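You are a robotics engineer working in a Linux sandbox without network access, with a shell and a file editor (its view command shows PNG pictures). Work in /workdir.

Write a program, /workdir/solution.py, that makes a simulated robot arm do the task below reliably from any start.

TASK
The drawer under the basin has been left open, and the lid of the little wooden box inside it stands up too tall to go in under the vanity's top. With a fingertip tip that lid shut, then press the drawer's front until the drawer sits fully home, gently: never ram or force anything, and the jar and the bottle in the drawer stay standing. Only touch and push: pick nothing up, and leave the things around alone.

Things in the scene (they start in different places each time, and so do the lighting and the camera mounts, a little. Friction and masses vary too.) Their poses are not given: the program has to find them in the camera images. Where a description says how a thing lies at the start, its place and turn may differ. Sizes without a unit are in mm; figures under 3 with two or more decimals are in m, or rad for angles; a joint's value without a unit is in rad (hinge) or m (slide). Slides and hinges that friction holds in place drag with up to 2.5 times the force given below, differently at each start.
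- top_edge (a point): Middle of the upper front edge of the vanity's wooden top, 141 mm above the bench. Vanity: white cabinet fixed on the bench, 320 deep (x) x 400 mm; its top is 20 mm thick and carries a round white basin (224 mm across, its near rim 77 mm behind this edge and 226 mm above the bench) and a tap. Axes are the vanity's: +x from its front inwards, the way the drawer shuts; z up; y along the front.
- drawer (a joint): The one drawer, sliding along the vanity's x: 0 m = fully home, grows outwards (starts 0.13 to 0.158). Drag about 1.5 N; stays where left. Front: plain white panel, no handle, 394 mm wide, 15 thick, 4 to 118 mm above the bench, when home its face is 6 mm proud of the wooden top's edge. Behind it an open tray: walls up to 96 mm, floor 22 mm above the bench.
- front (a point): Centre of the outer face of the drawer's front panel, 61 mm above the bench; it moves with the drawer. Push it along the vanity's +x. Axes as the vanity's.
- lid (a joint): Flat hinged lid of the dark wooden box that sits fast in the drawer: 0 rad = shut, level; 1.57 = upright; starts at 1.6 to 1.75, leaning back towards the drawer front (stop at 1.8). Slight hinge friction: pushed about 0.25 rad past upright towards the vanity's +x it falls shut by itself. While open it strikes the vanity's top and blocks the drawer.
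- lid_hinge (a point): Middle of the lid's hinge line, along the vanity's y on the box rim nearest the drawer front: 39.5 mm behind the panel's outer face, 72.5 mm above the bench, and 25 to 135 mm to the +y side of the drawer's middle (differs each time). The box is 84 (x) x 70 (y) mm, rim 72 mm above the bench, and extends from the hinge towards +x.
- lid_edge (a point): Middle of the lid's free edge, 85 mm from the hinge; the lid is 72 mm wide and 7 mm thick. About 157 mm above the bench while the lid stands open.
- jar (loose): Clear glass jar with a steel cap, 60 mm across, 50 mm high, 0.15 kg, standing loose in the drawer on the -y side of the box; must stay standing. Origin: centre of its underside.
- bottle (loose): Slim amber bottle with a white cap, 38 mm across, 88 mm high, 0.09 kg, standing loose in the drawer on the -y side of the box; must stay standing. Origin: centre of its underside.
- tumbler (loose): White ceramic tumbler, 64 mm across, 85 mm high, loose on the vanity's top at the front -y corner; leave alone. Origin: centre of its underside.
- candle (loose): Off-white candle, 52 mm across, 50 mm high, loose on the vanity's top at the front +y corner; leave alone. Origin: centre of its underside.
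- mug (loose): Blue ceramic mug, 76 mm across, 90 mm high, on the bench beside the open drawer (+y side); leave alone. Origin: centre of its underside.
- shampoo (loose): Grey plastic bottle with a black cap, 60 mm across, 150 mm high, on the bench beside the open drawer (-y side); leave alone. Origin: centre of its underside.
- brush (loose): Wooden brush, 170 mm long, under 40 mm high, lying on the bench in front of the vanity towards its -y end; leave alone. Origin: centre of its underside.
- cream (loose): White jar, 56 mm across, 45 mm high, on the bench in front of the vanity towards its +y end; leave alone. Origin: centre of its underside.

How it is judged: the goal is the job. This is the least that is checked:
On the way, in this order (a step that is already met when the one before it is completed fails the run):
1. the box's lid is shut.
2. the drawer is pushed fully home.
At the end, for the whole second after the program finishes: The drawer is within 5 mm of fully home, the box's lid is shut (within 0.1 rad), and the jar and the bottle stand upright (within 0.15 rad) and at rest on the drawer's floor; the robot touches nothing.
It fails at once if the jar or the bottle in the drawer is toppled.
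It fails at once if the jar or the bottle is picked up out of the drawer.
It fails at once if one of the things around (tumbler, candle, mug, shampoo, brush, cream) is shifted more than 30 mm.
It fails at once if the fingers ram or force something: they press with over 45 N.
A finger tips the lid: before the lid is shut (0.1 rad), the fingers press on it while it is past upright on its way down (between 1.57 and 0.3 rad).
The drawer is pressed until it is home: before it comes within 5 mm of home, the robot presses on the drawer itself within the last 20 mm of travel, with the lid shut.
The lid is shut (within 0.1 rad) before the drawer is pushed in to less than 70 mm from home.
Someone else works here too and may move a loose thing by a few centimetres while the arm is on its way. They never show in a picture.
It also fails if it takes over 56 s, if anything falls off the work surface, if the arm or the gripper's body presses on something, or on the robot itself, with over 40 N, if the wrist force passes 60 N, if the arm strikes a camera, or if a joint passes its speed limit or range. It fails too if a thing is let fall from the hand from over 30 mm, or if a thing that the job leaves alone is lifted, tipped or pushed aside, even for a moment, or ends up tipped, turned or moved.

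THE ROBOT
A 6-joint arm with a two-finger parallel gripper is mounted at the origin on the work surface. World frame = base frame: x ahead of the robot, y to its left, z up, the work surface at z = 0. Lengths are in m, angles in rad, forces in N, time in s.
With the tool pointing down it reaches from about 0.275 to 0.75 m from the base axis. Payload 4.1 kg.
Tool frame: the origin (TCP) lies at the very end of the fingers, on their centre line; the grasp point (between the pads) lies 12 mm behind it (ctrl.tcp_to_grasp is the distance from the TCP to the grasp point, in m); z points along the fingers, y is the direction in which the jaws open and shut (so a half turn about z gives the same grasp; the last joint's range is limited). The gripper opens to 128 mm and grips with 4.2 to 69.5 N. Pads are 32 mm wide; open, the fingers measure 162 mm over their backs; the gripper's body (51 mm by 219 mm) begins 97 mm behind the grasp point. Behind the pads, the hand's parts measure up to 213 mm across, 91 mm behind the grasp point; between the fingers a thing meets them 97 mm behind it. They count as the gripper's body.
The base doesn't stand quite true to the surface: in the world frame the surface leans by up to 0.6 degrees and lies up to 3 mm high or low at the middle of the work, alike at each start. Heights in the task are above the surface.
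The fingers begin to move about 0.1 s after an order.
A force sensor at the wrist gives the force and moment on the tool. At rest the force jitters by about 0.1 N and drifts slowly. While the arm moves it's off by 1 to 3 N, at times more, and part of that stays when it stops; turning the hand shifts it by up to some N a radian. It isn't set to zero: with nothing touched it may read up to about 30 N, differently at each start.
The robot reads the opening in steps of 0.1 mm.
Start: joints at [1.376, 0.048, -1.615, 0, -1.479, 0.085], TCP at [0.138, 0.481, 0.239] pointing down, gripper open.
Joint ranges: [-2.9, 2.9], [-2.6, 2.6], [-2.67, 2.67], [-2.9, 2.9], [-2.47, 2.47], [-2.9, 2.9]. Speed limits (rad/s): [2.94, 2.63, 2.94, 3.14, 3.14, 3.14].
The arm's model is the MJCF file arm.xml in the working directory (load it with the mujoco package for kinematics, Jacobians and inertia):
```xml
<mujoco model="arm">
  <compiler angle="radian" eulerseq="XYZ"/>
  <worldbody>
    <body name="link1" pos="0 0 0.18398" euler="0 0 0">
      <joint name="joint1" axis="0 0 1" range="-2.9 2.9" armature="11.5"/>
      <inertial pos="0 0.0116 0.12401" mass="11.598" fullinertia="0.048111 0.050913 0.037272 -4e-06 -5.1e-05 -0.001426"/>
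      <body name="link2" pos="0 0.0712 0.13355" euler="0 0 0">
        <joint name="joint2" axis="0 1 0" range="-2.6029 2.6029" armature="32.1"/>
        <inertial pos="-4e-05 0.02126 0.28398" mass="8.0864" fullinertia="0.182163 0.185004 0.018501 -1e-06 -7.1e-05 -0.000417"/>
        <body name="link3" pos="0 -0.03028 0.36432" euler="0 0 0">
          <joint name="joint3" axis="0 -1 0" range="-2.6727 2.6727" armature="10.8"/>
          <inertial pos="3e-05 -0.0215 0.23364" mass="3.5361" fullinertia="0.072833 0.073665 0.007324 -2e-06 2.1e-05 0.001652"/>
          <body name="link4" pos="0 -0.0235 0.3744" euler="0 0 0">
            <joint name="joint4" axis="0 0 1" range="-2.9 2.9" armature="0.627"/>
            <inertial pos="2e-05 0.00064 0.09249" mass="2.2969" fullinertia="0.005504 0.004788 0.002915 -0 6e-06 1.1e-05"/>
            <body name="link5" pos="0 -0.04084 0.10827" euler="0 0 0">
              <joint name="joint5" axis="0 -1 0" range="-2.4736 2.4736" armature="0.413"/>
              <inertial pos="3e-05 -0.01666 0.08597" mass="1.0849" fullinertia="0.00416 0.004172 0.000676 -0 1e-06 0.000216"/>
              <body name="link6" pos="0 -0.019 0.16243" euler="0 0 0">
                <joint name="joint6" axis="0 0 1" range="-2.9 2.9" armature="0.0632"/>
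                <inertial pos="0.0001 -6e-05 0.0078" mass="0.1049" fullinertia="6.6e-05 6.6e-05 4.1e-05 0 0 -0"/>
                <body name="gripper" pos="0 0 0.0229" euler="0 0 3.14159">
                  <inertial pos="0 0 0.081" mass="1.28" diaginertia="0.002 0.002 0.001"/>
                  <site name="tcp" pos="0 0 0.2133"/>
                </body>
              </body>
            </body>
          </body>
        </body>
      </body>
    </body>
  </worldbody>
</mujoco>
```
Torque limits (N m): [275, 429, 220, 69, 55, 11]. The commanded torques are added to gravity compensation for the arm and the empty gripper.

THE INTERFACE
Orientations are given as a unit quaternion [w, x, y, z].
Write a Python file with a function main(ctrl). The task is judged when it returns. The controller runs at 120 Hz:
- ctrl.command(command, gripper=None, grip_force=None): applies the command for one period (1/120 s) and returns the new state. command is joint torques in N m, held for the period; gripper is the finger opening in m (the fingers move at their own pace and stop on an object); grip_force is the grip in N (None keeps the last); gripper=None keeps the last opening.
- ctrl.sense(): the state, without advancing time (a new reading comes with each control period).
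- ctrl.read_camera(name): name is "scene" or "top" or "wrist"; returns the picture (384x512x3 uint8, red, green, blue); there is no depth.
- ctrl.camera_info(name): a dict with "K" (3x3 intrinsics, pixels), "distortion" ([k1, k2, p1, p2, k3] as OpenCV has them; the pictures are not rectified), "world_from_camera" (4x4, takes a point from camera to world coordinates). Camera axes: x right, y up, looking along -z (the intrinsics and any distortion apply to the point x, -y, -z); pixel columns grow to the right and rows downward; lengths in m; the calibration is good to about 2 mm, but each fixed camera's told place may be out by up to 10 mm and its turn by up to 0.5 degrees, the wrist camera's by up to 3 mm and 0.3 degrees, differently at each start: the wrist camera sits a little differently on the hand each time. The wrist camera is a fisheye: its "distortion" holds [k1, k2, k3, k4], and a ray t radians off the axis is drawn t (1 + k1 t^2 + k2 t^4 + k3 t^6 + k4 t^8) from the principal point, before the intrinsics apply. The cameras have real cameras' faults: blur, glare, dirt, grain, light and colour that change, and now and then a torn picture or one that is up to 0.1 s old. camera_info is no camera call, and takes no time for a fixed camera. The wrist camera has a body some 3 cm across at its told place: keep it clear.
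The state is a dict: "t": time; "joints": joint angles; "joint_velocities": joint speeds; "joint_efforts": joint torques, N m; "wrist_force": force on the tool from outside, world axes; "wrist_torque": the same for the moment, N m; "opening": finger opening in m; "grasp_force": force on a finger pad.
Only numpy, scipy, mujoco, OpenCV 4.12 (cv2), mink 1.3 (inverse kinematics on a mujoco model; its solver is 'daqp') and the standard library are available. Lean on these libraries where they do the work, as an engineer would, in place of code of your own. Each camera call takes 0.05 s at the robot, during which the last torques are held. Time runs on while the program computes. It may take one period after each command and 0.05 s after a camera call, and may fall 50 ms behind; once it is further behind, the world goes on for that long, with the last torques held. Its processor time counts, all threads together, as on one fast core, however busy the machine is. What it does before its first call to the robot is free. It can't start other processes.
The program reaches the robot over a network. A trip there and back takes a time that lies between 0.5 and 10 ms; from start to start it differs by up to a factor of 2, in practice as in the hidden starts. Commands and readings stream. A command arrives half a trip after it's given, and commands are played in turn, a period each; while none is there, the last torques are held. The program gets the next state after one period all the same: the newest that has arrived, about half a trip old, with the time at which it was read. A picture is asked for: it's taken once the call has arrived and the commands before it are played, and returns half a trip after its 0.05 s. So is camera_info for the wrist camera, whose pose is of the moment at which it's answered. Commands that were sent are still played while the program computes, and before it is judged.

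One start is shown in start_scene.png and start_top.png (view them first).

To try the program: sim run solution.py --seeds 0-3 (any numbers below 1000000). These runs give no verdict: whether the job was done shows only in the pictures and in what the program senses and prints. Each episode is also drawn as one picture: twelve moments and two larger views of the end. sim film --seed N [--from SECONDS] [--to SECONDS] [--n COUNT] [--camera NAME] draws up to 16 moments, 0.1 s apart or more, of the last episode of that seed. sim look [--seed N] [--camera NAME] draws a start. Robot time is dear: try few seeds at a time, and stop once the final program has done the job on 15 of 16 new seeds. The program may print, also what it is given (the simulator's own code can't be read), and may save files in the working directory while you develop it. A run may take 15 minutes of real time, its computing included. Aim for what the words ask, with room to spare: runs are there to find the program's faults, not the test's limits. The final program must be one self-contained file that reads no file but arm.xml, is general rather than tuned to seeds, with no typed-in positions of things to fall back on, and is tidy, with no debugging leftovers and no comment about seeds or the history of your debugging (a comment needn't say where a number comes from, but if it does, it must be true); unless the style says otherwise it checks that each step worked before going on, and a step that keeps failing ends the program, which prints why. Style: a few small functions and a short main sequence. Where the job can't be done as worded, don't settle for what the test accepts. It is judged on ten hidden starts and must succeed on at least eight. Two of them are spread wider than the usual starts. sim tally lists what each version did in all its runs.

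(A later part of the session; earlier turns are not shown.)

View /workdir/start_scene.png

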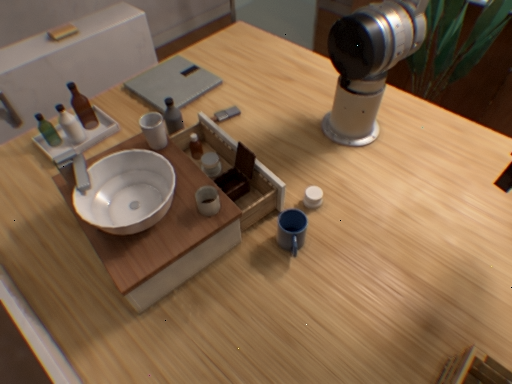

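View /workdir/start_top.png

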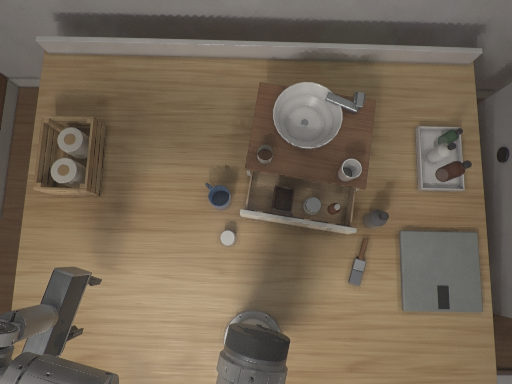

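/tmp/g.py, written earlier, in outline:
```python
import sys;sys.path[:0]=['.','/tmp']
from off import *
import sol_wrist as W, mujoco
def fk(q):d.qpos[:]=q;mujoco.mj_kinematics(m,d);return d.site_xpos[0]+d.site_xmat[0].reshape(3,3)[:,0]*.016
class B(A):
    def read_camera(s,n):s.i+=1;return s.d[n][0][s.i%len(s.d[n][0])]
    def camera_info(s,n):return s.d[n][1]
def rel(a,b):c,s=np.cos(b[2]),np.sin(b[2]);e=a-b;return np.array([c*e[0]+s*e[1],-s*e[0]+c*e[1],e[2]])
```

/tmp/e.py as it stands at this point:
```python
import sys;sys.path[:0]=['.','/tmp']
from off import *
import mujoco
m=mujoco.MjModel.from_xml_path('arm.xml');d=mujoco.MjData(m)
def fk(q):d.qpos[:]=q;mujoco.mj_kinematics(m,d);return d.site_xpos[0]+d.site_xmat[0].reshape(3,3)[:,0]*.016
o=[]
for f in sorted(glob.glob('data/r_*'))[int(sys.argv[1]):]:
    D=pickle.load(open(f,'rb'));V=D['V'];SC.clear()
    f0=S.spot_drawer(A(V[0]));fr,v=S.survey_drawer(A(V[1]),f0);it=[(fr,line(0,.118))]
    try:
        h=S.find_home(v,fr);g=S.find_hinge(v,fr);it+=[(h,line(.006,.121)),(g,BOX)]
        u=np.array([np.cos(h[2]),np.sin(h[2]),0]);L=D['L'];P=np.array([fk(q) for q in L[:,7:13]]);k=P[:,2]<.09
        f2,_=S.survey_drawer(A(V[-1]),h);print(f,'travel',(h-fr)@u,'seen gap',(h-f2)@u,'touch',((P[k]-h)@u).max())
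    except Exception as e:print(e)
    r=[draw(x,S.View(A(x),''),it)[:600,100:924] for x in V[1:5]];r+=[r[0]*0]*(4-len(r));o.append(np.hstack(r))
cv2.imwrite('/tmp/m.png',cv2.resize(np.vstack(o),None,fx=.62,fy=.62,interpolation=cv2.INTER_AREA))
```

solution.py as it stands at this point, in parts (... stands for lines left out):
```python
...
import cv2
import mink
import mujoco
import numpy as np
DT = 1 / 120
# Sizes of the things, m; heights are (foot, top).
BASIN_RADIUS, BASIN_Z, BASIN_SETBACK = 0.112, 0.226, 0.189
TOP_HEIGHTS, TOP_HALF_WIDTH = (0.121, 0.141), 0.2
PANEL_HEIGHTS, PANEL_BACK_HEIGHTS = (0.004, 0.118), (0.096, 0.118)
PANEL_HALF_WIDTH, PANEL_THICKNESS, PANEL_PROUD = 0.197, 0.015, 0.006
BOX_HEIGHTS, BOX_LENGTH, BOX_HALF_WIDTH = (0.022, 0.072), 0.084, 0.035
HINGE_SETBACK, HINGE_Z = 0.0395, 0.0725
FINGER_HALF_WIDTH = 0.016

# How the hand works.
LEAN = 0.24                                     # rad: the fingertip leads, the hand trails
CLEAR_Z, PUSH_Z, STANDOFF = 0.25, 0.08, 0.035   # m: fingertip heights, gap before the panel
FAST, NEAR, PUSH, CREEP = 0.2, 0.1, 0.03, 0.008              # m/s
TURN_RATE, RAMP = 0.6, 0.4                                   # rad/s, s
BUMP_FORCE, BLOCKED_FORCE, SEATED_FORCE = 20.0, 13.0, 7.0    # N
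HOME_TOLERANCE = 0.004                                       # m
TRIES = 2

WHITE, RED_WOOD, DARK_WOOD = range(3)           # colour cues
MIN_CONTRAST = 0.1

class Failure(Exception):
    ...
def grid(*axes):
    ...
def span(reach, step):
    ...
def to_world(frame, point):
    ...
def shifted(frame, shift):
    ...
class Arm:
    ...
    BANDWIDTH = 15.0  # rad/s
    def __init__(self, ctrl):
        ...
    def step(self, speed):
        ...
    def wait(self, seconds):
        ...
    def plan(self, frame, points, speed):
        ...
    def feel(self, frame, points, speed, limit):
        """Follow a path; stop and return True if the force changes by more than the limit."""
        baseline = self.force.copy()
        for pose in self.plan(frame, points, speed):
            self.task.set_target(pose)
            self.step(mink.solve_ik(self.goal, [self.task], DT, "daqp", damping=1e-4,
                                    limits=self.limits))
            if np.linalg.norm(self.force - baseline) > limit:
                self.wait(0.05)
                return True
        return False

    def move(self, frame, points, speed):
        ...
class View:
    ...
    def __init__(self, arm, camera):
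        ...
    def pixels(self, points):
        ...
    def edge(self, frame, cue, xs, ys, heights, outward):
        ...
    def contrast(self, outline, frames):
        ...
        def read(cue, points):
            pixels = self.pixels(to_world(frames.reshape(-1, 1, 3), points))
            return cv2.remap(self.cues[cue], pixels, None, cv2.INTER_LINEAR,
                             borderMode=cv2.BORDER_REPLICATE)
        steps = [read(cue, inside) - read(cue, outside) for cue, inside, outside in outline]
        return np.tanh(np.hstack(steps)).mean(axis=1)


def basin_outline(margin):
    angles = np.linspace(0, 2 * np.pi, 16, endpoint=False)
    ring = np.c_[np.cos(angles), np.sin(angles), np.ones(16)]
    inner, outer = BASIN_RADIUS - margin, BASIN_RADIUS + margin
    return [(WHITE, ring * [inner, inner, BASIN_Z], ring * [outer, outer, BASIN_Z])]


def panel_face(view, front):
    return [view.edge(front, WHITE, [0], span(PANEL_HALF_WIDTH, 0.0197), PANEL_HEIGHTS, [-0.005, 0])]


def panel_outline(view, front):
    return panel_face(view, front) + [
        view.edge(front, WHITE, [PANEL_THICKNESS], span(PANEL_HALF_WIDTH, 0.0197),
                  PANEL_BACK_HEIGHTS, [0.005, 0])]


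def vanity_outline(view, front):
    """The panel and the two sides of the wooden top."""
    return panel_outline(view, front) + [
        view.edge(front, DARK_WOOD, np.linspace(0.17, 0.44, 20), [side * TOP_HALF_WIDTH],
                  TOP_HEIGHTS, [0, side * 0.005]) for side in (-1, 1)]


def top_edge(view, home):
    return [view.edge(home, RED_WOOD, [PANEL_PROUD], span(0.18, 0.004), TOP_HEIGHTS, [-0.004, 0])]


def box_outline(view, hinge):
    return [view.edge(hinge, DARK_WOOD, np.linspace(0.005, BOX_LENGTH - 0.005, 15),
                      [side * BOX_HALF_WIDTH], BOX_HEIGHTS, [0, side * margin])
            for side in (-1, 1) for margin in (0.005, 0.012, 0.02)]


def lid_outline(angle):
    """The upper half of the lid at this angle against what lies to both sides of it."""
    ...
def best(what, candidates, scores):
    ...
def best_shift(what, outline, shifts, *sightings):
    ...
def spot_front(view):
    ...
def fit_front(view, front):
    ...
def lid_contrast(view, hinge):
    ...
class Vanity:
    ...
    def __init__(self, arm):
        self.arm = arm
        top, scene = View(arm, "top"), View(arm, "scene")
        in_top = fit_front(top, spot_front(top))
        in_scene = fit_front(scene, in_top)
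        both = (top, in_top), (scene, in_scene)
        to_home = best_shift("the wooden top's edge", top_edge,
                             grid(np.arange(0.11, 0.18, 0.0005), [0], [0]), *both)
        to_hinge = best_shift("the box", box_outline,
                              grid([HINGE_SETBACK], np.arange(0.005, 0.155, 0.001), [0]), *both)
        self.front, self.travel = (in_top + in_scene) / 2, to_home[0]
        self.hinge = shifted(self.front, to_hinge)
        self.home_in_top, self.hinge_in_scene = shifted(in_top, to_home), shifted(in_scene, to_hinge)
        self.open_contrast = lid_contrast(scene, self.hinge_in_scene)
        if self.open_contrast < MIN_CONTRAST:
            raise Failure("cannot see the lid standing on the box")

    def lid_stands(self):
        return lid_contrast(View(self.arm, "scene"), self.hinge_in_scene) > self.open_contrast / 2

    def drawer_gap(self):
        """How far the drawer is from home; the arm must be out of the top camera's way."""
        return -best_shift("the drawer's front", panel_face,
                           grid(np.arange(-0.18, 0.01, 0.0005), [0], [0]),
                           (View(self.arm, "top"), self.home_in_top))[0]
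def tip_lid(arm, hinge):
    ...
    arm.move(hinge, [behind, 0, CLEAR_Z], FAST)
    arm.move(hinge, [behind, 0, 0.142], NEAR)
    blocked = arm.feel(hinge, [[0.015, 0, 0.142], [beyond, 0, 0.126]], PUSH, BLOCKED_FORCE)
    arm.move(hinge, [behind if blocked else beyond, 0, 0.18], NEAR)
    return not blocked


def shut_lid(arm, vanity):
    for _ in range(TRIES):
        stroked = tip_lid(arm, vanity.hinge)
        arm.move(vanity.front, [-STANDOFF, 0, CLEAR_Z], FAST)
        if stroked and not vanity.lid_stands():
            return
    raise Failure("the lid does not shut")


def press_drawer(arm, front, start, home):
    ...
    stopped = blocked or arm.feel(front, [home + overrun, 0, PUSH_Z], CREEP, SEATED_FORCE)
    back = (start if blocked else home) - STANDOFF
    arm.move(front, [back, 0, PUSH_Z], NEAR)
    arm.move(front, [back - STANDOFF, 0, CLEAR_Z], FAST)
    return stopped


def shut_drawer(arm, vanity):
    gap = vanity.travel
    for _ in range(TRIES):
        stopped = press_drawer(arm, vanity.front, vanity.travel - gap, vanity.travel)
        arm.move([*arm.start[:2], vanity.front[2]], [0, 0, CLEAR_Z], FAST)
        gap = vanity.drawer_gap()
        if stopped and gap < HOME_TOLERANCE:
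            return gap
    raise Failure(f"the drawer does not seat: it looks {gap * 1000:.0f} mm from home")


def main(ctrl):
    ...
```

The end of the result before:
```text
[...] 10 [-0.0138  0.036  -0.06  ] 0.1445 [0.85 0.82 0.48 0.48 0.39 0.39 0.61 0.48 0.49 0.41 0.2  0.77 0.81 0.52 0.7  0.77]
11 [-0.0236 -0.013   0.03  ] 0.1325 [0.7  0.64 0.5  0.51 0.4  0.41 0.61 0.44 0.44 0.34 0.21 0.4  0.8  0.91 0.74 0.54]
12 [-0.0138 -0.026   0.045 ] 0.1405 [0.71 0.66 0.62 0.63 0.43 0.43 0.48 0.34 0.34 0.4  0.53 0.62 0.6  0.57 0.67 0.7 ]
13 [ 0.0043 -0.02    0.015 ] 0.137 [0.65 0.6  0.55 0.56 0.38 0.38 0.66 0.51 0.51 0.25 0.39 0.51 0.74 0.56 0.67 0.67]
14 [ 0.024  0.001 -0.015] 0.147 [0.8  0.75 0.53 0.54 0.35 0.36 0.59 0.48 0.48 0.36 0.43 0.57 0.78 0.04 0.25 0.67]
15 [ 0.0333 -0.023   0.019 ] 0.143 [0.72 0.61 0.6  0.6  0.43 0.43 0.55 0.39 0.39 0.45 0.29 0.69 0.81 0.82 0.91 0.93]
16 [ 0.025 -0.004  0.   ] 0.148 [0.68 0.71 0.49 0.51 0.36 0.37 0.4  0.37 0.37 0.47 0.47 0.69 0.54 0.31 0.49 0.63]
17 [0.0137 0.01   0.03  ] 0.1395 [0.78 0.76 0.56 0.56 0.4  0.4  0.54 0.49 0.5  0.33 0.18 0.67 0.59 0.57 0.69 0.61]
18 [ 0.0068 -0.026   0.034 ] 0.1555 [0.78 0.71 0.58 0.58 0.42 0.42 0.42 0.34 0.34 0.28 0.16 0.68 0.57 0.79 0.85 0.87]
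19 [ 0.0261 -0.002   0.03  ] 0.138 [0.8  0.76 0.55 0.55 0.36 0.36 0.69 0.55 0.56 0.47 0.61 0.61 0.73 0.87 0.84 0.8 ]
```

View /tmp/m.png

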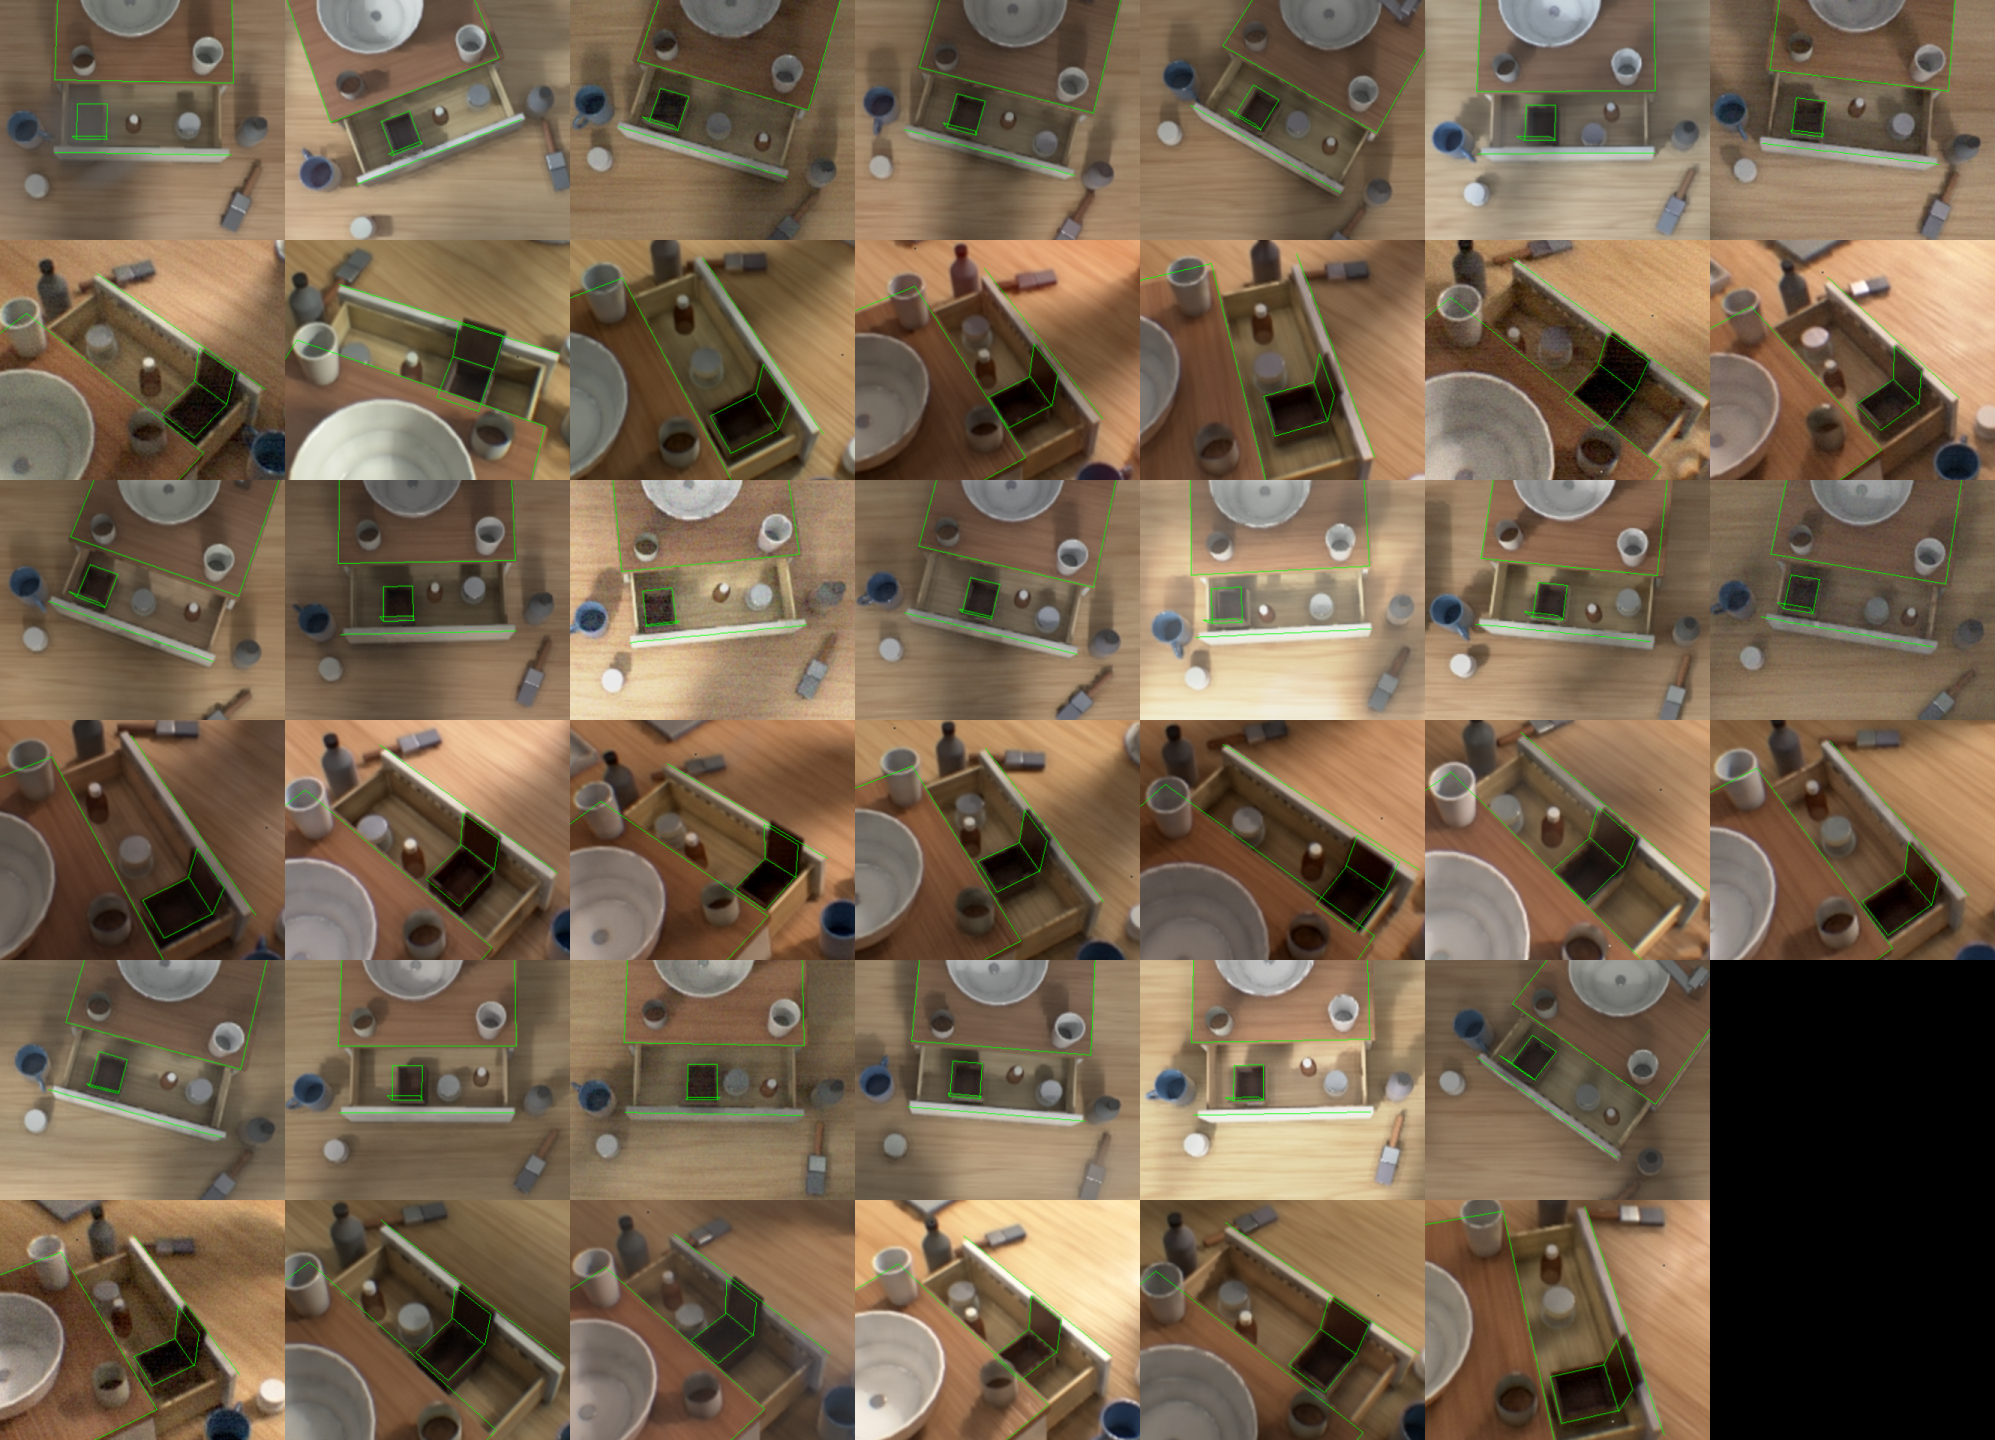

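```bash
cd /workdir; rm data/r_*; sed -i 's/P\[-3:\]/P[-5:]/' /tmp/wrap.py; cat solution.py /tmp/wrap.py > dev.py; sim run dev.py --seeds 1,5,19
cat > /tmp/e.py <<'E'
import sys;sys.path[:0]=['.','/tmp']
from g import *
o=[]
for f in sorted(glob.glob('data/r_*'))[int(sys.argv[1]):]:
    D=pickle.load(open(f,'rb'));V=D['V'];b=B(dict(top=V[0],scene=V[1]));va=S.Vanity(b)
    ft=S.shifted(va.home_in_top,[-va.travel,0,0]);fs=S.shifted(va.hinge_in_scene,rel(va.front,va.hinge))
    h=S.shifted(va.front,[va.travel,0,0]);u=np.array([np.cos(h[2]),np.sin(h[2]),0]);L=D['L'];P=np.array([fk(q) for q in L[:,7:13]]);G=np.array([fk(q) for q in L[:,1:7]]);k=P[:,2]<.09
    b.d=dict(top=V[-1],scene=V[2])
    print(f,'travel',va.travel,'touch',((P[k]-h)@u).max().round(4),'gap',va.drawer_gap().round(4),'lid',va.open_contrast,S.lid_contrast(S.View(b,'scene'),va.hinge_in_scene),'zerr',abs(P-G)[:,2].max().round(4),'cams',rel(fs,ft))
    o.append(np.hstack([crop(V[0],ft,va),crop(V[1],fs,va),crop(V[2],fs,va),crop(V[-1],ft,va)]))
cv2.imwrite('/tmp/m.png',np.vstack(o))
if len(sys.argv)>2:
  for i in np.where(P[:,2]<.15)[0][::24]:print(L[i,0].round(1),((P[i]-h)@u*1e3).round(1),((G[i]-P[i])@u*1e3).round(1),P[i,2].round(3),(L[i,13:]-L[20,13:]).round(1))
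E
python /tmp/e.py 0 v
```

View /tmp/m.png

```text
seed 1: ran (30.05 s, 0.13 s of it while the program computed)
  peaks (forces smoothed over 0.04 s; joint_speed as a share of its limit): {'wrist_N': 7.1, 'joint_speed': 0.2}
  printed:
    Done: the lid is shut and the drawer is home (gap seen: -0.0 mm).
    [ 0.816  0.787  0.452  0.456  0.442  0.446  0.479  0.48   0.482  0.506  0.29   0.621  0.399  0.759  0.785  0.805  0.007 -0.014 -0.014  0.316]
    [(3.8, False), (5.3, False), (9.6, False), (10.5, False), (11.7, False), (13.0, False), (15.1, False), (20.6, False), (22.9, True), (23.7, False), (25.0, False), (28.0, False)]
    data/r_1799217477800.pkl
seed 5: ran (30.43 s, 0.14 s of it while the program computed)
  peaks (forces smoothed over 0.04 s; joint_speed as a share of its limit): {'wrist_N': 9.78, 'joint_speed': 0.21}
  printed:
    Done: the lid is shut and the drawer is home (gap seen: 1.5 mm).
    [ 0.674  0.647  0.402  0.403  0.343  0.343  0.539  0.347  0.361  0.275  0.143  0.627  0.649  0.973  0.967  0.87  -0.034 -0.047 -0.044  0.512]
    [(3.7, False), (5.2, False), (9.5, False), (10.4, False), (11.7, False), (13.0, False), (15.1, False), (20.4, False), (23.3, True), (24.1, False), (25.4, False), (28.4, False)]
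    data/r_1799217478743.pkl
seed 19: ran (32.23 s, 0.13 s of it while the program computed)
  peaks (forces smoothed over 0.04 s; joint_speed as a share of its limit): {'wrist_N': 9.8, 'joint_speed': 0.19}
  printed:
    Done: the lid is shut and the drawer is home (gap seen: 2.0 mm).
    [0.833 0.764 0.547 0.547 0.36  0.362 0.68  0.506 0.506 0.466 0.604 0.621 0.728 0.809 0.767 0.749 0.073 0.063 0.039 0.49 ]
    [(4.7, False), (6.2, False), (10.5, False), (11.4, False), (12.8, False), (14.1, False), (16.2, False), (21.6, False), (25.1, True), (25.9, False), (27.1, False), (30.2, False)]
    data/r_1799217480690.pkl
seed 1 drawn, picture: /workdir/pics/film_11_1.png
seed 5 drawn, picture: /workdir/pics/film_11_5.png
seed 19 drawn, picture: /workdir/pics/film_11_19.png
3 run
data/r_1799217477800.pkl travel 0.138 touch -0.0043 gap -0.0 lid 0.8050124 0.006753702 zerr 0.0007 cams [ 0.014 -0.014 -0.004]
data/r_1799217478743.pkl travel 0.1325 touch -0.0008 gap 0.0015 lid 0.9728966 -0.034373004 zerr 0.0009 cams [ 0.003 -0.003 -0.012]
data/r_1799217480690.pkl travel 0.138 touch 0.0041 gap 0.002 lid 0.80868834 0.073125206 zerr 0.0011 cams [-0.005 -0.004  0.   ]
5.9 -153.1 0.1 0.15 [-0.6  0.  -0.2]
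6.1 -153.1 0.1 0.142 [ 0.1 -0.2 -0.6]
6.3 -152.8 0.1 0.142 [-0.  -0.2  0.1]
6.5 -148.9 0.1 0.142 [-0.3  0.1  0.1]
6.7 -142.6 -0.2 0.142 [ 0.1  0.  -0.2]
6.9 -136.4 -0.5 0.142 [-0.2  0.  -0.1]
7.1 -130.1 -0.7 0.142 [-0.2 -0.1  0.1]
7.3 -124.0 -0.9 0.142 [-0.1 -0.3 -0.3]
7.5 -117.8 -1.1 0.143 [-0.4 -0.2  0.3]
7.7 -111.6 -1.3 0.143 [-0.3 -0.  -0. ]
7.9 -105.8 -1.1 0.142 [-0.5 -0.2  0. ]
8.1 -100.4 -0.5 0.142 [-0.2 -0.1  0.3]
8.3 -94.6 -0.3 0.142 [-0.5 -0.2  0.2]
8.5 -88.8 -0.1 0.142 [-0.  -0.2 -0.3]
8.7 -82.8 -0.1 0.142 [-0.2 -0.3  0.3]
8.9 -77.1 -0.1 0.14 [-0.1 -0.1 -0.2]
9.1 -71.5 -0.1 0.138 [-0.3 -0.3 -0.2]
9.3 -65.9 -0.0 0.136 [-0.5 -0.1 -0.2]
9.5 -60.3 0.0 0.134 [ 0.  -0.  -0.2]
9.7 -54.6 -0.0 0.132 [0.  0.  0.1]
9.9 -49.0 -0.0 0.13 [ 0.1 -0.2 -0. ]
10.1 -43.3 -0.0 0.128 [-0.3 -0.3  0. ]
10.3 -39.1 -0.0 0.126 [-0.2 -0.5 -0.2]
10.5 -38.5 -0.0 0.126 [-0.2 -0.2 -0.2]
10.7 -37.6 -0.9 0.131 [-0.2 -0.1 -0.9]
10.9 -37.6 -0.9 0.149 [ 0.1 -0.1 -0.5]
15.4 -173.3 0.3 0.131 [ 0.  -0.1 -0.3]
15.6 -173.3 0.3 0.111 [ 0.3 -0.  -0. ]
15.8 -173.2 0.2 0.092 [ 0.2 -0.1  0. ]
16.0 -173.1 0.1 0.081 [ 0.2  0.  -0.8]
16.2 -172.9 0.0 0.08 [-0.1  0.  -0.1]
16.4 -170.0 0.1 0.08 [-0.3 -0.2 -0.1]
16.6 -163.9 -0.2 0.08 [ 0.1 -0.1 -0.3]
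16.8 -157.7 -0.4 0.08 [-0.5 -0.2 -0.1]
17.0 -151.5 -0.6 0.08 [-0.2 -0.2 -0.3]
17.2 -145.3 -0.8 0.08 [-0.1 -0.  -0.2]
17.4 -139.0 -1.1 0.08 [-0.4 -0.1 -0.3]
17.6 -133.4 -0.8 0.08 [-2.2  1.4  1.3]
17.8 -128.0 -0.2 0.08 [-2.5  1.6  2.7]
18.0 -122.1 -0.0 0.08 [-2.4  1.7  2.9]
18.2 -116.1 -0.0 0.08 [-2.5  1.5  2.8]
18.4 -110.1 0.0 0.08 [-2.4  1.5  2.9]
18.6 -104.2 0.0 0.08 [-2.5  1.2  2.9]
18.8 -98.2 0.0 0.08 [-2.7  1.5  2.9]
19.0 -92.1 0.0 0.08 [-2.4  1.4  2.8]
19.2 -86.2 0.0 0.08 [-2.5  1.3  2.7]
19.4 -80.2 0.1 0.08 [-2.9  1.3  3. ]
19.6 -74.2 0.1 0.08 [-2.8  1.2  2.9]
19.8 -68.2 0.0 0.08 [-2.9  0.7  2.8]
20.0 -62.2 0.1 0.08 [-2.9  0.9  3. ]
20.2 -56.2 0.1 0.08 [-2.6  1.1  2.8]
20.4 -50.2 0.1 0.08 [-3.1  1.   3. ]
20.6 -44.2 0.0 0.08 [-3.5  0.8  2.5]
20.8 -38.1 0.0 0.08 [-3.5  0.4  2.5]
21.0 -32.1 -0.0 0.08 [-3.8 -0.3  2.1]
21.2 -26.1 -0.0 0.08 [-3.9 -0.2  1.6]
21.4 -21.1 -0.1 0.08 [-3.8 -1.1  0.9]
21.6 -19.9 -0.1 0.08 [-3.8 -0.9  0.6]
21.8 -19.6 -0.1 0.08 [-4.2 -1.1  0.2]
22.0 -18.4 0.0 0.08 [-4.  -1.1  0.1]
22.2 -16.7 -0.0 0.08 [-3.8 -0.8 -0.7]
22.4 -15.2 0.1 0.08 [-4.  -1.  -0.6]
22.6 -13.6 0.0 0.08 [-3.9 -0.7 -0.5]
22.8 -11.9 -0.1 0.08 [-3.7 -0.3 -0.9]
23.0 -10.4 0.1 0.08 [-3.8 -0.4 -0.8]
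23.2 -8.8 0.0 0.08 [-3.6 -0.4 -0.9]
23.4 -7.2 0.0 0.08 [-3.5 -0.2 -1.3]
23.6 -5.6 0.0 0.08 [-3.5 -0.1 -1.1]
23.8 -3.9 -0.0 0.08 [-3.4 -0.2 -1.3]
24.0 -2.3 -0.0 0.08 [-3.4  0.1 -1.3]
24.2 -0.7 -0.0 0.08 [-3.3  0.2 -1.2]
24.4 0.9 -0.1 0.08 [-3.2  0.2 -1.1]
24.6 2.5 -0.1 0.08 [-3.1  0.4 -1.2]
24.8 4.0 0.0 0.08 [-3.8  0.9 -0.7]
25.0 4.0 1.3 0.08 [-7.   3.9  5.4]
25.2 2.1 0.2 0.08 [ 0.4 -0.1  0.2]
25.4 -13.1 -0.3 0.08 [ 0.1 -0.1 -0.5]
25.6 -30.5 0.0 0.08 [-0.3 -0.3 -0.2]
25.8 -35.0 0.0 0.08 [ 0.  -0.4 -0. ]
26.0 -35.2 -1.1 0.086 [ 0.4 -0.  -1.1]
26.2 -39.3 -3.3 0.117 [ 0.5 -0.4 -0.8]
```

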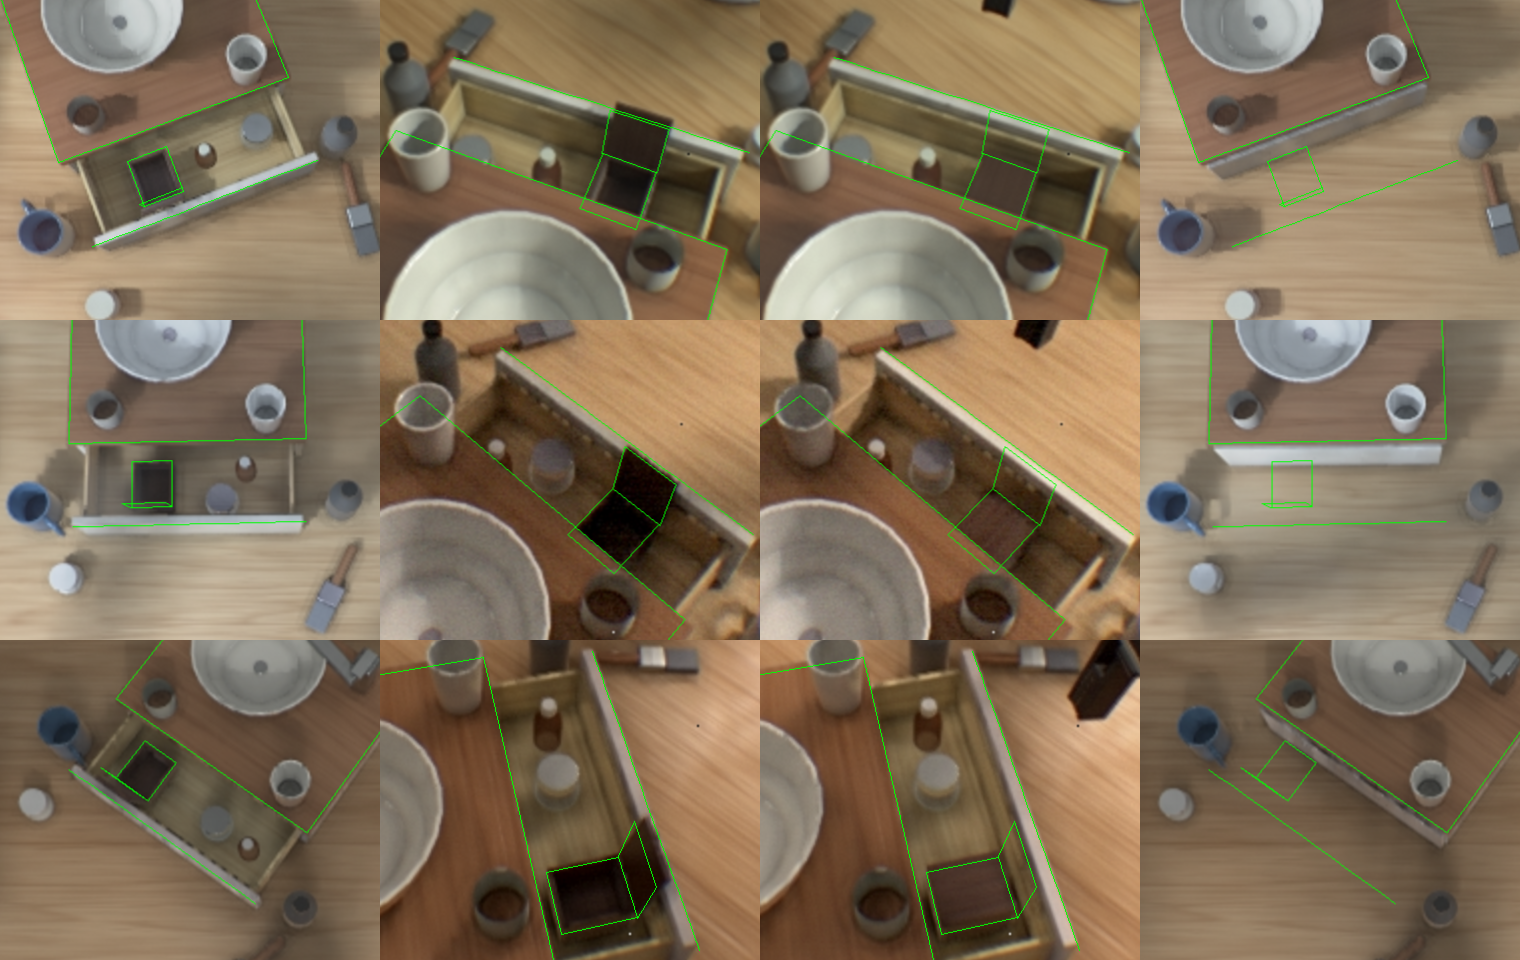

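```bash
cd /workdir; python - <<'E'
s=open('solution.py').read()
def r(a,b):
    global s
    assert a in s,a
    s=s.replace(a,b)
r('''        """Follow a path; stop and return True if the force changes by more than the limit."""
        baseline = self.force.copy()
''','''        """Follow a path; stop and return True on a bump, or on a push back beyond the limit."""
        baseline = self.force.copy()
        outwards = -np.array([np.cos(frame[2]), np.sin(frame[2]), 0])
''')
r('''            if np.linalg.norm(self.force - baseline) > limit:
''','''            load = self.force - baseline
            if load @ outwards > limit or np.linalg.norm(load) > BUMP_FORCE:
''')
r("20.0, 13.0, 7.0","20.0, 11.0, 5.0")
r('''    return [view.edge(front, WHITE, [0], span(PANEL_HALF_WIDTH, 0.0197), PANEL_HEIGHTS, [-0.005, 0])]''','''    """The panel's outer face against the bench."""
    return [view.edge(front, WHITE, [0], ALONG_PANEL, PANEL_HEIGHTS, [-0.005, 0])]''')
r('''    return panel_face(view, front) + [
        view.edge(front, WHITE, [PANEL_THICKNESS], span(PANEL_HALF_WIDTH, 0.0197),
                  PANEL_BACK_HEIGHTS, [0.005, 0])]''','''    """Both faces of the open drawer's panel."""
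    return panel_face(view, front) + [
        view.edge(front, WHITE, [PANEL_THICKNESS], ALONG_PANEL, PANEL_BACK_HEIGHTS, [0.005, 0])]''')
r('''FINGER_HALF_WIDTH = 0.016
''','''FINGER_HALF_WIDTH = 0.016
ALONG_PANEL = np.linspace(-PANEL_HALF_WIDTH, PANEL_HALF_WIDTH, 21)
''')
r('''def basin_outline(margin):
''','''def basin_outline(margin):
    """The basin's rim, about its centre."""
''')
r('''def top_edge(view, home):
''','''def top_edge(view, home):
    """The wooden top's front edge, from where the drawer's face lies when home."""
''')
r('''def box_outline(view, hinge):
''','''def box_outline(view, hinge):
    """The box's two sides against the tray."""
''')
r('''        self.home_in_top, self.hinge_in_scene = shifted(in_top, to_home), shifted(in_scene, to_hinge)
''','''        self.home_in_top = shifted(in_top, to_home)
        self.hinge_in_scene = shifted(in_scene, to_hinge)
''')
r('''    def lid_stands(self):
''','''    def lid_stands(self):
        """Whether the scene camera still shows the lid standing up."""
''')
r('''def shut_lid(arm, vanity):
''','''def shut_lid(arm, vanity):
    """Tip the lid, draw back and see that it is down."""
''')
r('''def shut_drawer(arm, vanity):
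''','''def shut_drawer(arm, vanity):
    """Press the drawer, move aside and see that it is home; return the gap seen."""
''')
open('solution.py','w').write(s)
E
awk 'length>100' solution.py; cat solution.py; sim run solution.py --seeds 100-103
```

```text
"""Tip the box's lid shut with a fingertip, then press the vanity's drawer home.

The two fixed cameras find the vanity and check each step; the drawer's stop is found by touch.
A frame is (x, y, yaw) on the bench with the vanity's axes: `front` lies under the middle
of the open drawer's outer face, `hinge` under the middle of the lid's hinge.
Each camera keeps its own fit of `front`, so that its mounting error drops out of its checks;
the arm works from the mean of the two.
"""
import cv2
import mink
import mujoco
import numpy as np

DT = 1 / 120

# Sizes of the things, m; heights are (foot, top).
BASIN_RADIUS, BASIN_Z, BASIN_SETBACK = 0.112, 0.226, 0.189
TOP_HEIGHTS, TOP_HALF_WIDTH = (0.121, 0.141), 0.2
PANEL_HEIGHTS, PANEL_BACK_HEIGHTS = (0.004, 0.118), (0.096, 0.118)
PANEL_HALF_WIDTH, PANEL_THICKNESS, PANEL_PROUD = 0.197, 0.015, 0.006
BOX_HEIGHTS, BOX_LENGTH, BOX_HALF_WIDTH = (0.022, 0.072), 0.084, 0.035
HINGE_SETBACK, HINGE_Z = 0.0395, 0.0725
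FINGER_HALF_WIDTH = 0.016
ALONG_PANEL = np.linspace(-PANEL_HALF_WIDTH, PANEL_HALF_WIDTH, 21)

# How the hand works.
LEAN = 0.24                                     # rad: the fingertip leads, the hand trails
CLEAR_Z, PUSH_Z, STANDOFF = 0.25, 0.08, 0.035   # m: fingertip heights, gap before the panel
FAST, NEAR, PUSH, CREEP = 0.2, 0.1, 0.03, 0.008              # m/s
TURN_RATE, RAMP = 0.6, 0.4                                   # rad/s, s
BUMP_FORCE, BLOCKED_FORCE, SEATED_FORCE = 20.0, 11.0, 5.0    # N
HOME_TOLERANCE = 0.004                                       # m
TRIES = 2

WHITE, RED_WOOD, DARK_WOOD = range(3)           # colour cues
MIN_CONTRAST = 0.1


class Failure(Exception):
    """A step did not work, and the job cannot go on."""


def grid(*axes):
    """All combinations of the axes' values, one to a row."""
    return np.stack(np.meshgrid(*axes, indexing="ij"), -1).reshape(-1, len(axes))


def span(reach, step):
    """Values from -reach to reach."""
    return np.arange(-reach, reach + step / 2, step)


def to_world(frame, point):
    """World coordinates of points given in frames; the two broadcast."""
    x, y, yaw = np.moveaxis(frame, -1, 0)
    u, v, z = np.moveaxis(point, -1, 0)
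    c, s = np.cos(yaw), np.sin(yaw)
    return np.stack(np.broadcast_arrays(x + c * u - s * v, y + s * u + c * v, z), -1)


def shifted(frame, shift):
    """The frame moved by (dx, dy, dyaw) along its own axes."""
    return to_world(frame, shift) + frame * [0, 0, 1]


class Arm:
    """Moves the leading edge of the fingertips along smooth, force-guarded paths."""

    BANDWIDTH = 15.0  # rad/s

    def __init__(self, ctrl):
        self.ctrl = ctrl
        self.model = mujoco.MjModel.from_xml_path("arm.xml")
        self.goal = mink.Configuration(self.model)
        self.task = mink.FrameTask("tcp", "site", position_cost=1.0, orientation_cost=0.3)
        self.limits = [mink.ConfigurationLimit(self.model),
                       mink.VelocityLimit(self.model, {f"joint{i}": 2.0 for i in range(1, 7)})]
        self.state = ctrl.sense()
        self.goal.update(np.array(self.state["joints"]))
        self.force = np.array(self.state["wrist_force"])
        self.speed, self.trim = np.zeros(6), np.zeros(6)
        self.start = self.goal.get_transform_frame_to_world("tcp", "site").translation()

    def step(self, speed):
        """Advance the goal at these joint speeds for a period, under inertia-scaled PID."""
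        w, inertia = self.BANDWIDTH, np.zeros((6, 6))
        mujoco.mj_forward(self.model, self.goal.data)
        mujoco.mj_fullM(self.model, self.goal.data, inertia)
        error = self.goal.q - self.state["joints"]
        lag = self.speed - self.state["joint_velocities"]
        self.trim += inertia @ error * w ** 3 / 6 * DT
        torque = inertia @ ((speed - self.speed) / DT + w * w * error + 1.7 * w * lag)
        self.state = self.ctrl.command(torque + self.trim, gripper=0.0, grip_force=10.0)
        self.force += 0.2 * (self.state["wrist_force"] - self.force)
        self.goal.integrate_inplace(speed, DT)
        self.speed = speed

    def wait(self, seconds):
        """Stop and hold still."""
        self.speed = np.zeros(6)
        for _ in range(round(seconds / DT)):
            self.step(np.zeros(6))

    def plan(self, frame, points, speed):
        """Tool poses, a period apart, that take the fingertip through the frame's points."""
        edge = mink.SE3.from_translation(np.array([FINGER_HALF_WIDTH, 0, 0]))
        start = self.goal.get_transform_frame_to_world("tcp", "site") @ edge
        turn = mink.SO3.from_rpy_radians(np.pi, -LEAN, frame[2]).minus(start.rotation())
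        path = np.vstack([start.translation(), to_world(frame, points)])
        along = np.r_[0, np.cumsum(np.linalg.norm(np.diff(path, axis=0), axis=1))]
        duration = max(along[-1] / speed, np.linalg.norm(turn) / TURN_RATE, RAMP) + RAMP
        t = np.arange(DT, duration, DT)
        pace = np.sin(np.pi / 2 * np.minimum(np.minimum(t, duration - t) / RAMP, 1)) ** 2
        for share in np.cumsum(pace) / pace.sum():
            position = np.array([np.interp(share * along[-1], along, axis) for axis in path.T])
            rotation = start.rotation().plus(share * turn)
            yield mink.SE3.from_rotation_and_translation(rotation, position) @ edge.inverse()

    def feel(self, frame, points, speed, limit):
        """Follow a path; stop and return True on a bump, or on a push back beyond the limit."""
        baseline = self.force.copy()
        outwards = -np.array([np.cos(frame[2]), np.sin(frame[2]), 0])
        for pose in self.plan(frame, points, speed):
            self.task.set_target(pose)
            self.step(mink.solve_ik(self.goal, [self.task], DT, "daqp", damping=1e-4,
                                    limits=self.limits))
            load = self.force - baseline
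            if load @ outwards > limit or np.linalg.norm(load) > BUMP_FORCE:
                self.wait(0.05)
                return True
        return False

    def move(self, frame, points, speed):
        """Follow a path that should be free."""
        if self.feel(frame, points, speed, BUMP_FORCE):
            raise Failure("the hand met something on a path that should be free")


class View:
    """A fixed camera's picture, the median of several, as colour cues.

    An outline is a list of (cue, points just inside an edge, points just outside it).
    """

    def __init__(self, arm, camera):
        pictures = []
        for _ in range(5):
            arm.wait(0.05)
            pictures.append(arm.ctrl.read_camera(camera))
        info = arm.ctrl.camera_info(camera)
        self.pose, self.K, self.distortion = (
            np.array(info[key]) for key in ("world_from_camera", "K", "distortion"))
        picture = np.median(pictures, axis=0).astype(np.float32)
        r, g, b = cv2.split(np.log(cv2.GaussianBlur(picture, (0, 0), 0.7) + 8))
        self.cues = {WHITE: 3 * (b - r), RED_WOOD: 5 * (r - g), DARK_WOOD: 2 * (r + b) - 5 * g}

    def pixels(self, points):
        """Where world points appear in the picture."""
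        rays = (points.reshape(-1, 3) - self.pose[:3, 3]) @ self.pose[:3, :3] * [1, -1, -1]
        pixels, _ = cv2.projectPoints(rays, np.zeros(3), np.zeros(3), self.K, self.distortion)
        return pixels.reshape(*points.shape[:-1], 2).astype(np.float32)

    def edge(self, frame, cue, xs, ys, heights, outward):
        """Where an upright face ends in the picture: at its foot if it shows, else at its top."""
        outward = np.array([*outward, 0])
        corner = np.array([xs[0], ys[0], 0])
        on, off = to_world(frame, [corner, corner + outward])
        shows = (self.pose[:3, 3] - on) @ (off - on) > 0
        points = grid(xs, ys, [heights[0] if shows else heights[1]])
        return cue, points - outward, points + outward

    def contrast(self, outline, frames):
        """For each frame, how much stronger the cues are inside the outline, from -1 to 1."""
        def read(cue, points):
            pixels = self.pixels(to_world(frames.reshape(-1, 1, 3), points))
            return cv2.remap(self.cues[cue], pixels, None, cv2.INTER_LINEAR,
                             borderMode=cv2.BORDER_REPLICATE)
        steps = [read(cue, inside) - read(cue, outside) for cue, inside, outside in outline]
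        return np.tanh(np.hstack(steps)).mean(axis=1)


def basin_outline(margin):
    """The basin's rim, about its centre."""
    angles = np.linspace(0, 2 * np.pi, 16, endpoint=False)
    ring = np.c_[np.cos(angles), np.sin(angles), np.ones(16)]
    inner, outer = BASIN_RADIUS - margin, BASIN_RADIUS + margin
    return [(WHITE, ring * [inner, inner, BASIN_Z], ring * [outer, outer, BASIN_Z])]


def panel_face(view, front):
    """The panel's outer face against the bench."""
    return [view.edge(front, WHITE, [0], ALONG_PANEL, PANEL_HEIGHTS, [-0.005, 0])]


def panel_outline(view, front):
    """Both faces of the open drawer's panel."""
    return panel_face(view, front) + [
        view.edge(front, WHITE, [PANEL_THICKNESS], ALONG_PANEL, PANEL_BACK_HEIGHTS, [0.005, 0])]


def vanity_outline(view, front):
    """The panel and the two sides of the wooden top."""
    return panel_outline(view, front) + [
        view.edge(front, DARK_WOOD, np.linspace(0.17, 0.44, 20), [side * TOP_HALF_WIDTH],
                  TOP_HEIGHTS, [0, side * 0.005]) for side in (-1, 1)]


def top_edge(view, home):
    """The wooden top's front edge, from where the drawer's face lies when home."""
    return [view.edge(home, RED_WOOD, [PANEL_PROUD], span(0.18, 0.004), TOP_HEIGHTS, [-0.004, 0])]


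def box_outline(view, hinge):
    """The box's two sides against the tray."""
    return [view.edge(hinge, DARK_WOOD, np.linspace(0.005, BOX_LENGTH - 0.005, 15),
                      [side * BOX_HALF_WIDTH], BOX_HEIGHTS, [0, side * margin])
            for side in (-1, 1) for margin in (0.005, 0.012, 0.02)]


def lid_outline(angle):
    """The upper half of the lid at this angle against what lies to both sides of it."""
    radii, ys = grid(np.linspace(0.045, 0.08, 8), [-0.026, -0.018, -0.01, 0.01, 0.018, 0.026]).T
    inside = np.c_[radii * np.cos(angle), ys, HINGE_Z + radii * np.sin(angle)]
    return [(DARK_WOOD, inside, inside + np.outer(np.sign(ys), [0, BOX_HALF_WIDTH, 0]))]


def best(what, candidates, scores):
    """The candidate with the highest contrast, if that is enough to go by."""
    if scores.max() < MIN_CONTRAST:
        raise Failure(f"cannot see {what}")
    return candidates[scores.argmax()]


def best_shift(what, outline, shifts, *sightings):
    """The shift at which the outline best fits all the (view, frame) sightings."""
    scores = [view.contrast(outline(view, frame), shifted(frame, shifts))
              for view, frame in sightings]
    return best(what, shifts, np.mean(scores, axis=0))


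def spot_front(view):
    """The front's rough frame: find the basin on the bench, then the panel before it."""
    frames = grid(np.arange(0.35, 1.15, 0.02), span(0.5, 0.02), [0])
    basin = best("the basin", frames, view.contrast(basin_outline(0.022), frames))
    frames = shifted(basin, grid(span(0.028, 0.004), span(0.028, 0.004), [0]))
    basin = best("the basin", frames, view.contrast(basin_outline(0.007), frames))
    turned = shifted(basin, grid([0], [0], span(1.1, 0.02)))
    setbacks = BASIN_SETBACK + PANEL_PROUD + np.arange(0.11, 0.18, 0.004)
    frames = shifted(turned[:, None], grid(-setbacks, [0], [0])).reshape(-1, 3)
    return best("the drawer's front", frames, view.contrast(panel_outline(view, basin), frames))


def fit_front(view, front):
    """The front's frame as this camera has it, refined from a rough one."""
    for outline, shifts in ((panel_outline, grid(span(0.045, 0.003), [0], span(0.06, 0.015))),
                            (vanity_outline, grid([0], span(0.06, 0.001), [0])),
                            (vanity_outline, grid(span(0.005, 0.001), [0], span(0.02, 0.004)))):
        front = shifted(front, best_shift("the drawer's front", outline, shifts, (view, front)))
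    return front


def lid_contrast(view, hinge):
    """How clearly an open lid shows at the hinge."""
    return max(view.contrast(lid_outline(angle), hinge)[0] for angle in (1.6, 1.7, 1.8))


class Vanity:
    """What the cameras tell of the vanity: where it is, and whether lid and drawer are shut."""

    def __init__(self, arm):
        self.arm = arm
        top, scene = View(arm, "top"), View(arm, "scene")
        in_top = fit_front(top, spot_front(top))
        in_scene = fit_front(scene, in_top)
        both = (top, in_top), (scene, in_scene)
        to_home = best_shift("the wooden top's edge", top_edge,
                             grid(np.arange(0.11, 0.18, 0.0005), [0], [0]), *both)
        to_hinge = best_shift("the box", box_outline,
                              grid([HINGE_SETBACK], np.arange(0.005, 0.155, 0.001), [0]), *both)
        self.front, self.travel = (in_top + in_scene) / 2, to_home[0]
        self.hinge = shifted(self.front, to_hinge)
        self.home_in_top = shifted(in_top, to_home)
        self.hinge_in_scene = shifted(in_scene, to_hinge)
        self.open_contrast = lid_contrast(scene, self.hinge_in_scene)
        if self.open_contrast < MIN_CONTRAST:
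            raise Failure("cannot see the lid standing on the box")

    def lid_stands(self):
        """Whether the scene camera still shows the lid standing up."""
        return lid_contrast(View(self.arm, "scene"), self.hinge_in_scene) > self.open_contrast / 2

    def drawer_gap(self):
        """How far the drawer is from home; the arm must be out of the top camera's way."""
        return -best_shift("the drawer's front", panel_face,
                           grid(np.arange(-0.18, 0.01, 0.0005), [0], [0]),
                           (View(self.arm, "top"), self.home_in_top))[0]


def tip_lid(arm, hinge):
    """Stroke the fingertip through the lid's upper part, above all else in the drawer."""
    behind, beyond = -HINGE_SETBACK - 0.015, 0.06
    arm.move(hinge, [behind, 0, CLEAR_Z], FAST)
    arm.move(hinge, [behind, 0, 0.142], NEAR)
    blocked = arm.feel(hinge, [[0.015, 0, 0.142], [beyond, 0, 0.126]], PUSH, BLOCKED_FORCE)
    arm.move(hinge, [behind if blocked else beyond, 0, 0.18], NEAR)
    return not blocked


def shut_lid(arm, vanity):
    """Tip the lid, draw back and see that it is down."""
    for _ in range(TRIES):
        stroked = tip_lid(arm, vanity.hinge)
        arm.move(vanity.front, [-STANDOFF, 0, CLEAR_Z], FAST)
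        if stroked and not vanity.lid_stands():
            return
    raise Failure("the lid does not shut")


def press_drawer(arm, front, start, home):
    """Push the panel from start to its stop, creeping at the end; return whether it met one."""
    last_stretch, overrun = 0.02, 0.035
    arm.move(front, [start - STANDOFF, 0, CLEAR_Z], FAST)
    arm.move(front, [start - STANDOFF, 0, PUSH_Z], NEAR)
    blocked = arm.feel(front, [home - last_stretch, 0, PUSH_Z], PUSH, BLOCKED_FORCE)
    stopped = blocked or arm.feel(front, [home + overrun, 0, PUSH_Z], CREEP, SEATED_FORCE)
    back = (start if blocked else home) - STANDOFF
    arm.move(front, [back, 0, PUSH_Z], NEAR)
    arm.move(front, [back - STANDOFF, 0, CLEAR_Z], FAST)
    return stopped


def shut_drawer(arm, vanity):
    """Press the drawer, move aside and see that it is home; return the gap seen."""
    gap = vanity.travel
    for _ in range(TRIES):
        stopped = press_drawer(arm, vanity.front, vanity.travel - gap, vanity.travel)
        arm.move([*arm.start[:2], vanity.front[2]], [0, 0, CLEAR_Z], FAST)
        gap = vanity.drawer_gap()
        if stopped and gap < HOME_TOLERANCE:
            return gap
    raise Failure(f"the drawer does not seat: it looks {gap * 1000:.0f} mm from home")


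def main(ctrl):
    arm = Arm(ctrl)
    try:
        vanity = Vanity(arm)
        shut_lid(arm, vanity)
        gap = shut_drawer(arm, vanity)
        print(f"Done: the lid is shut and the drawer is home (gap seen: {gap * 1000:.1f} mm).")
    except Failure as failure:
        print(f"Stopped: {failure}.")
    arm.wait(0.2)
seed 100: ran (45.43 s, 0.12 s of it while the program computed)
  peaks (forces smoothed over 0.04 s; joint_speed as a share of its limit): {'wrist_N': 9.78, 'joint_speed': 0.22}
  printed:
    Stopped: the drawer does not seat: it looks 4 mm from home.
seed 101: ran (32.01 s, 0.12 s of it while the program computed)
  peaks (forces smoothed over 0.04 s; joint_speed as a share of its limit): {'wrist_N': 10.03, 'joint_speed': 0.21}
  printed:
    Done: the lid is shut and the drawer is home (gap seen: 1.0 mm).
seed 102: ran (30.92 s, 0.12 s of it while the program computed)
  peaks (forces smoothed over 0.04 s; joint_speed as a share of its limit): {'wrist_N': 10.67, 'joint_speed': 0.21}
  printed:
    Done: the lid is shut and the drawer is home (gap seen: -0.0 mm).
seed 103: ran (32.96 s, 0.12 s of it while the program computed)
  peaks (forces smoothed over 0.04 s; joint_speed as a share of its limit): {'wrist_N': 9.87, 'joint_speed': 0.21}
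  printed:
    Done: the lid is shut and the drawer is home (gap seen: 2.5 mm).
seed 100 drawn, picture: /workdir/pics/film_15_100.png
seed 101 drawn, picture: /workdir/pics/film_15_101.png
seed 102 drawn, picture: /workdir/pics/film_15_102.png
seed 103 drawn, picture: /workdir/pics/film_15_103.png
4 run
```

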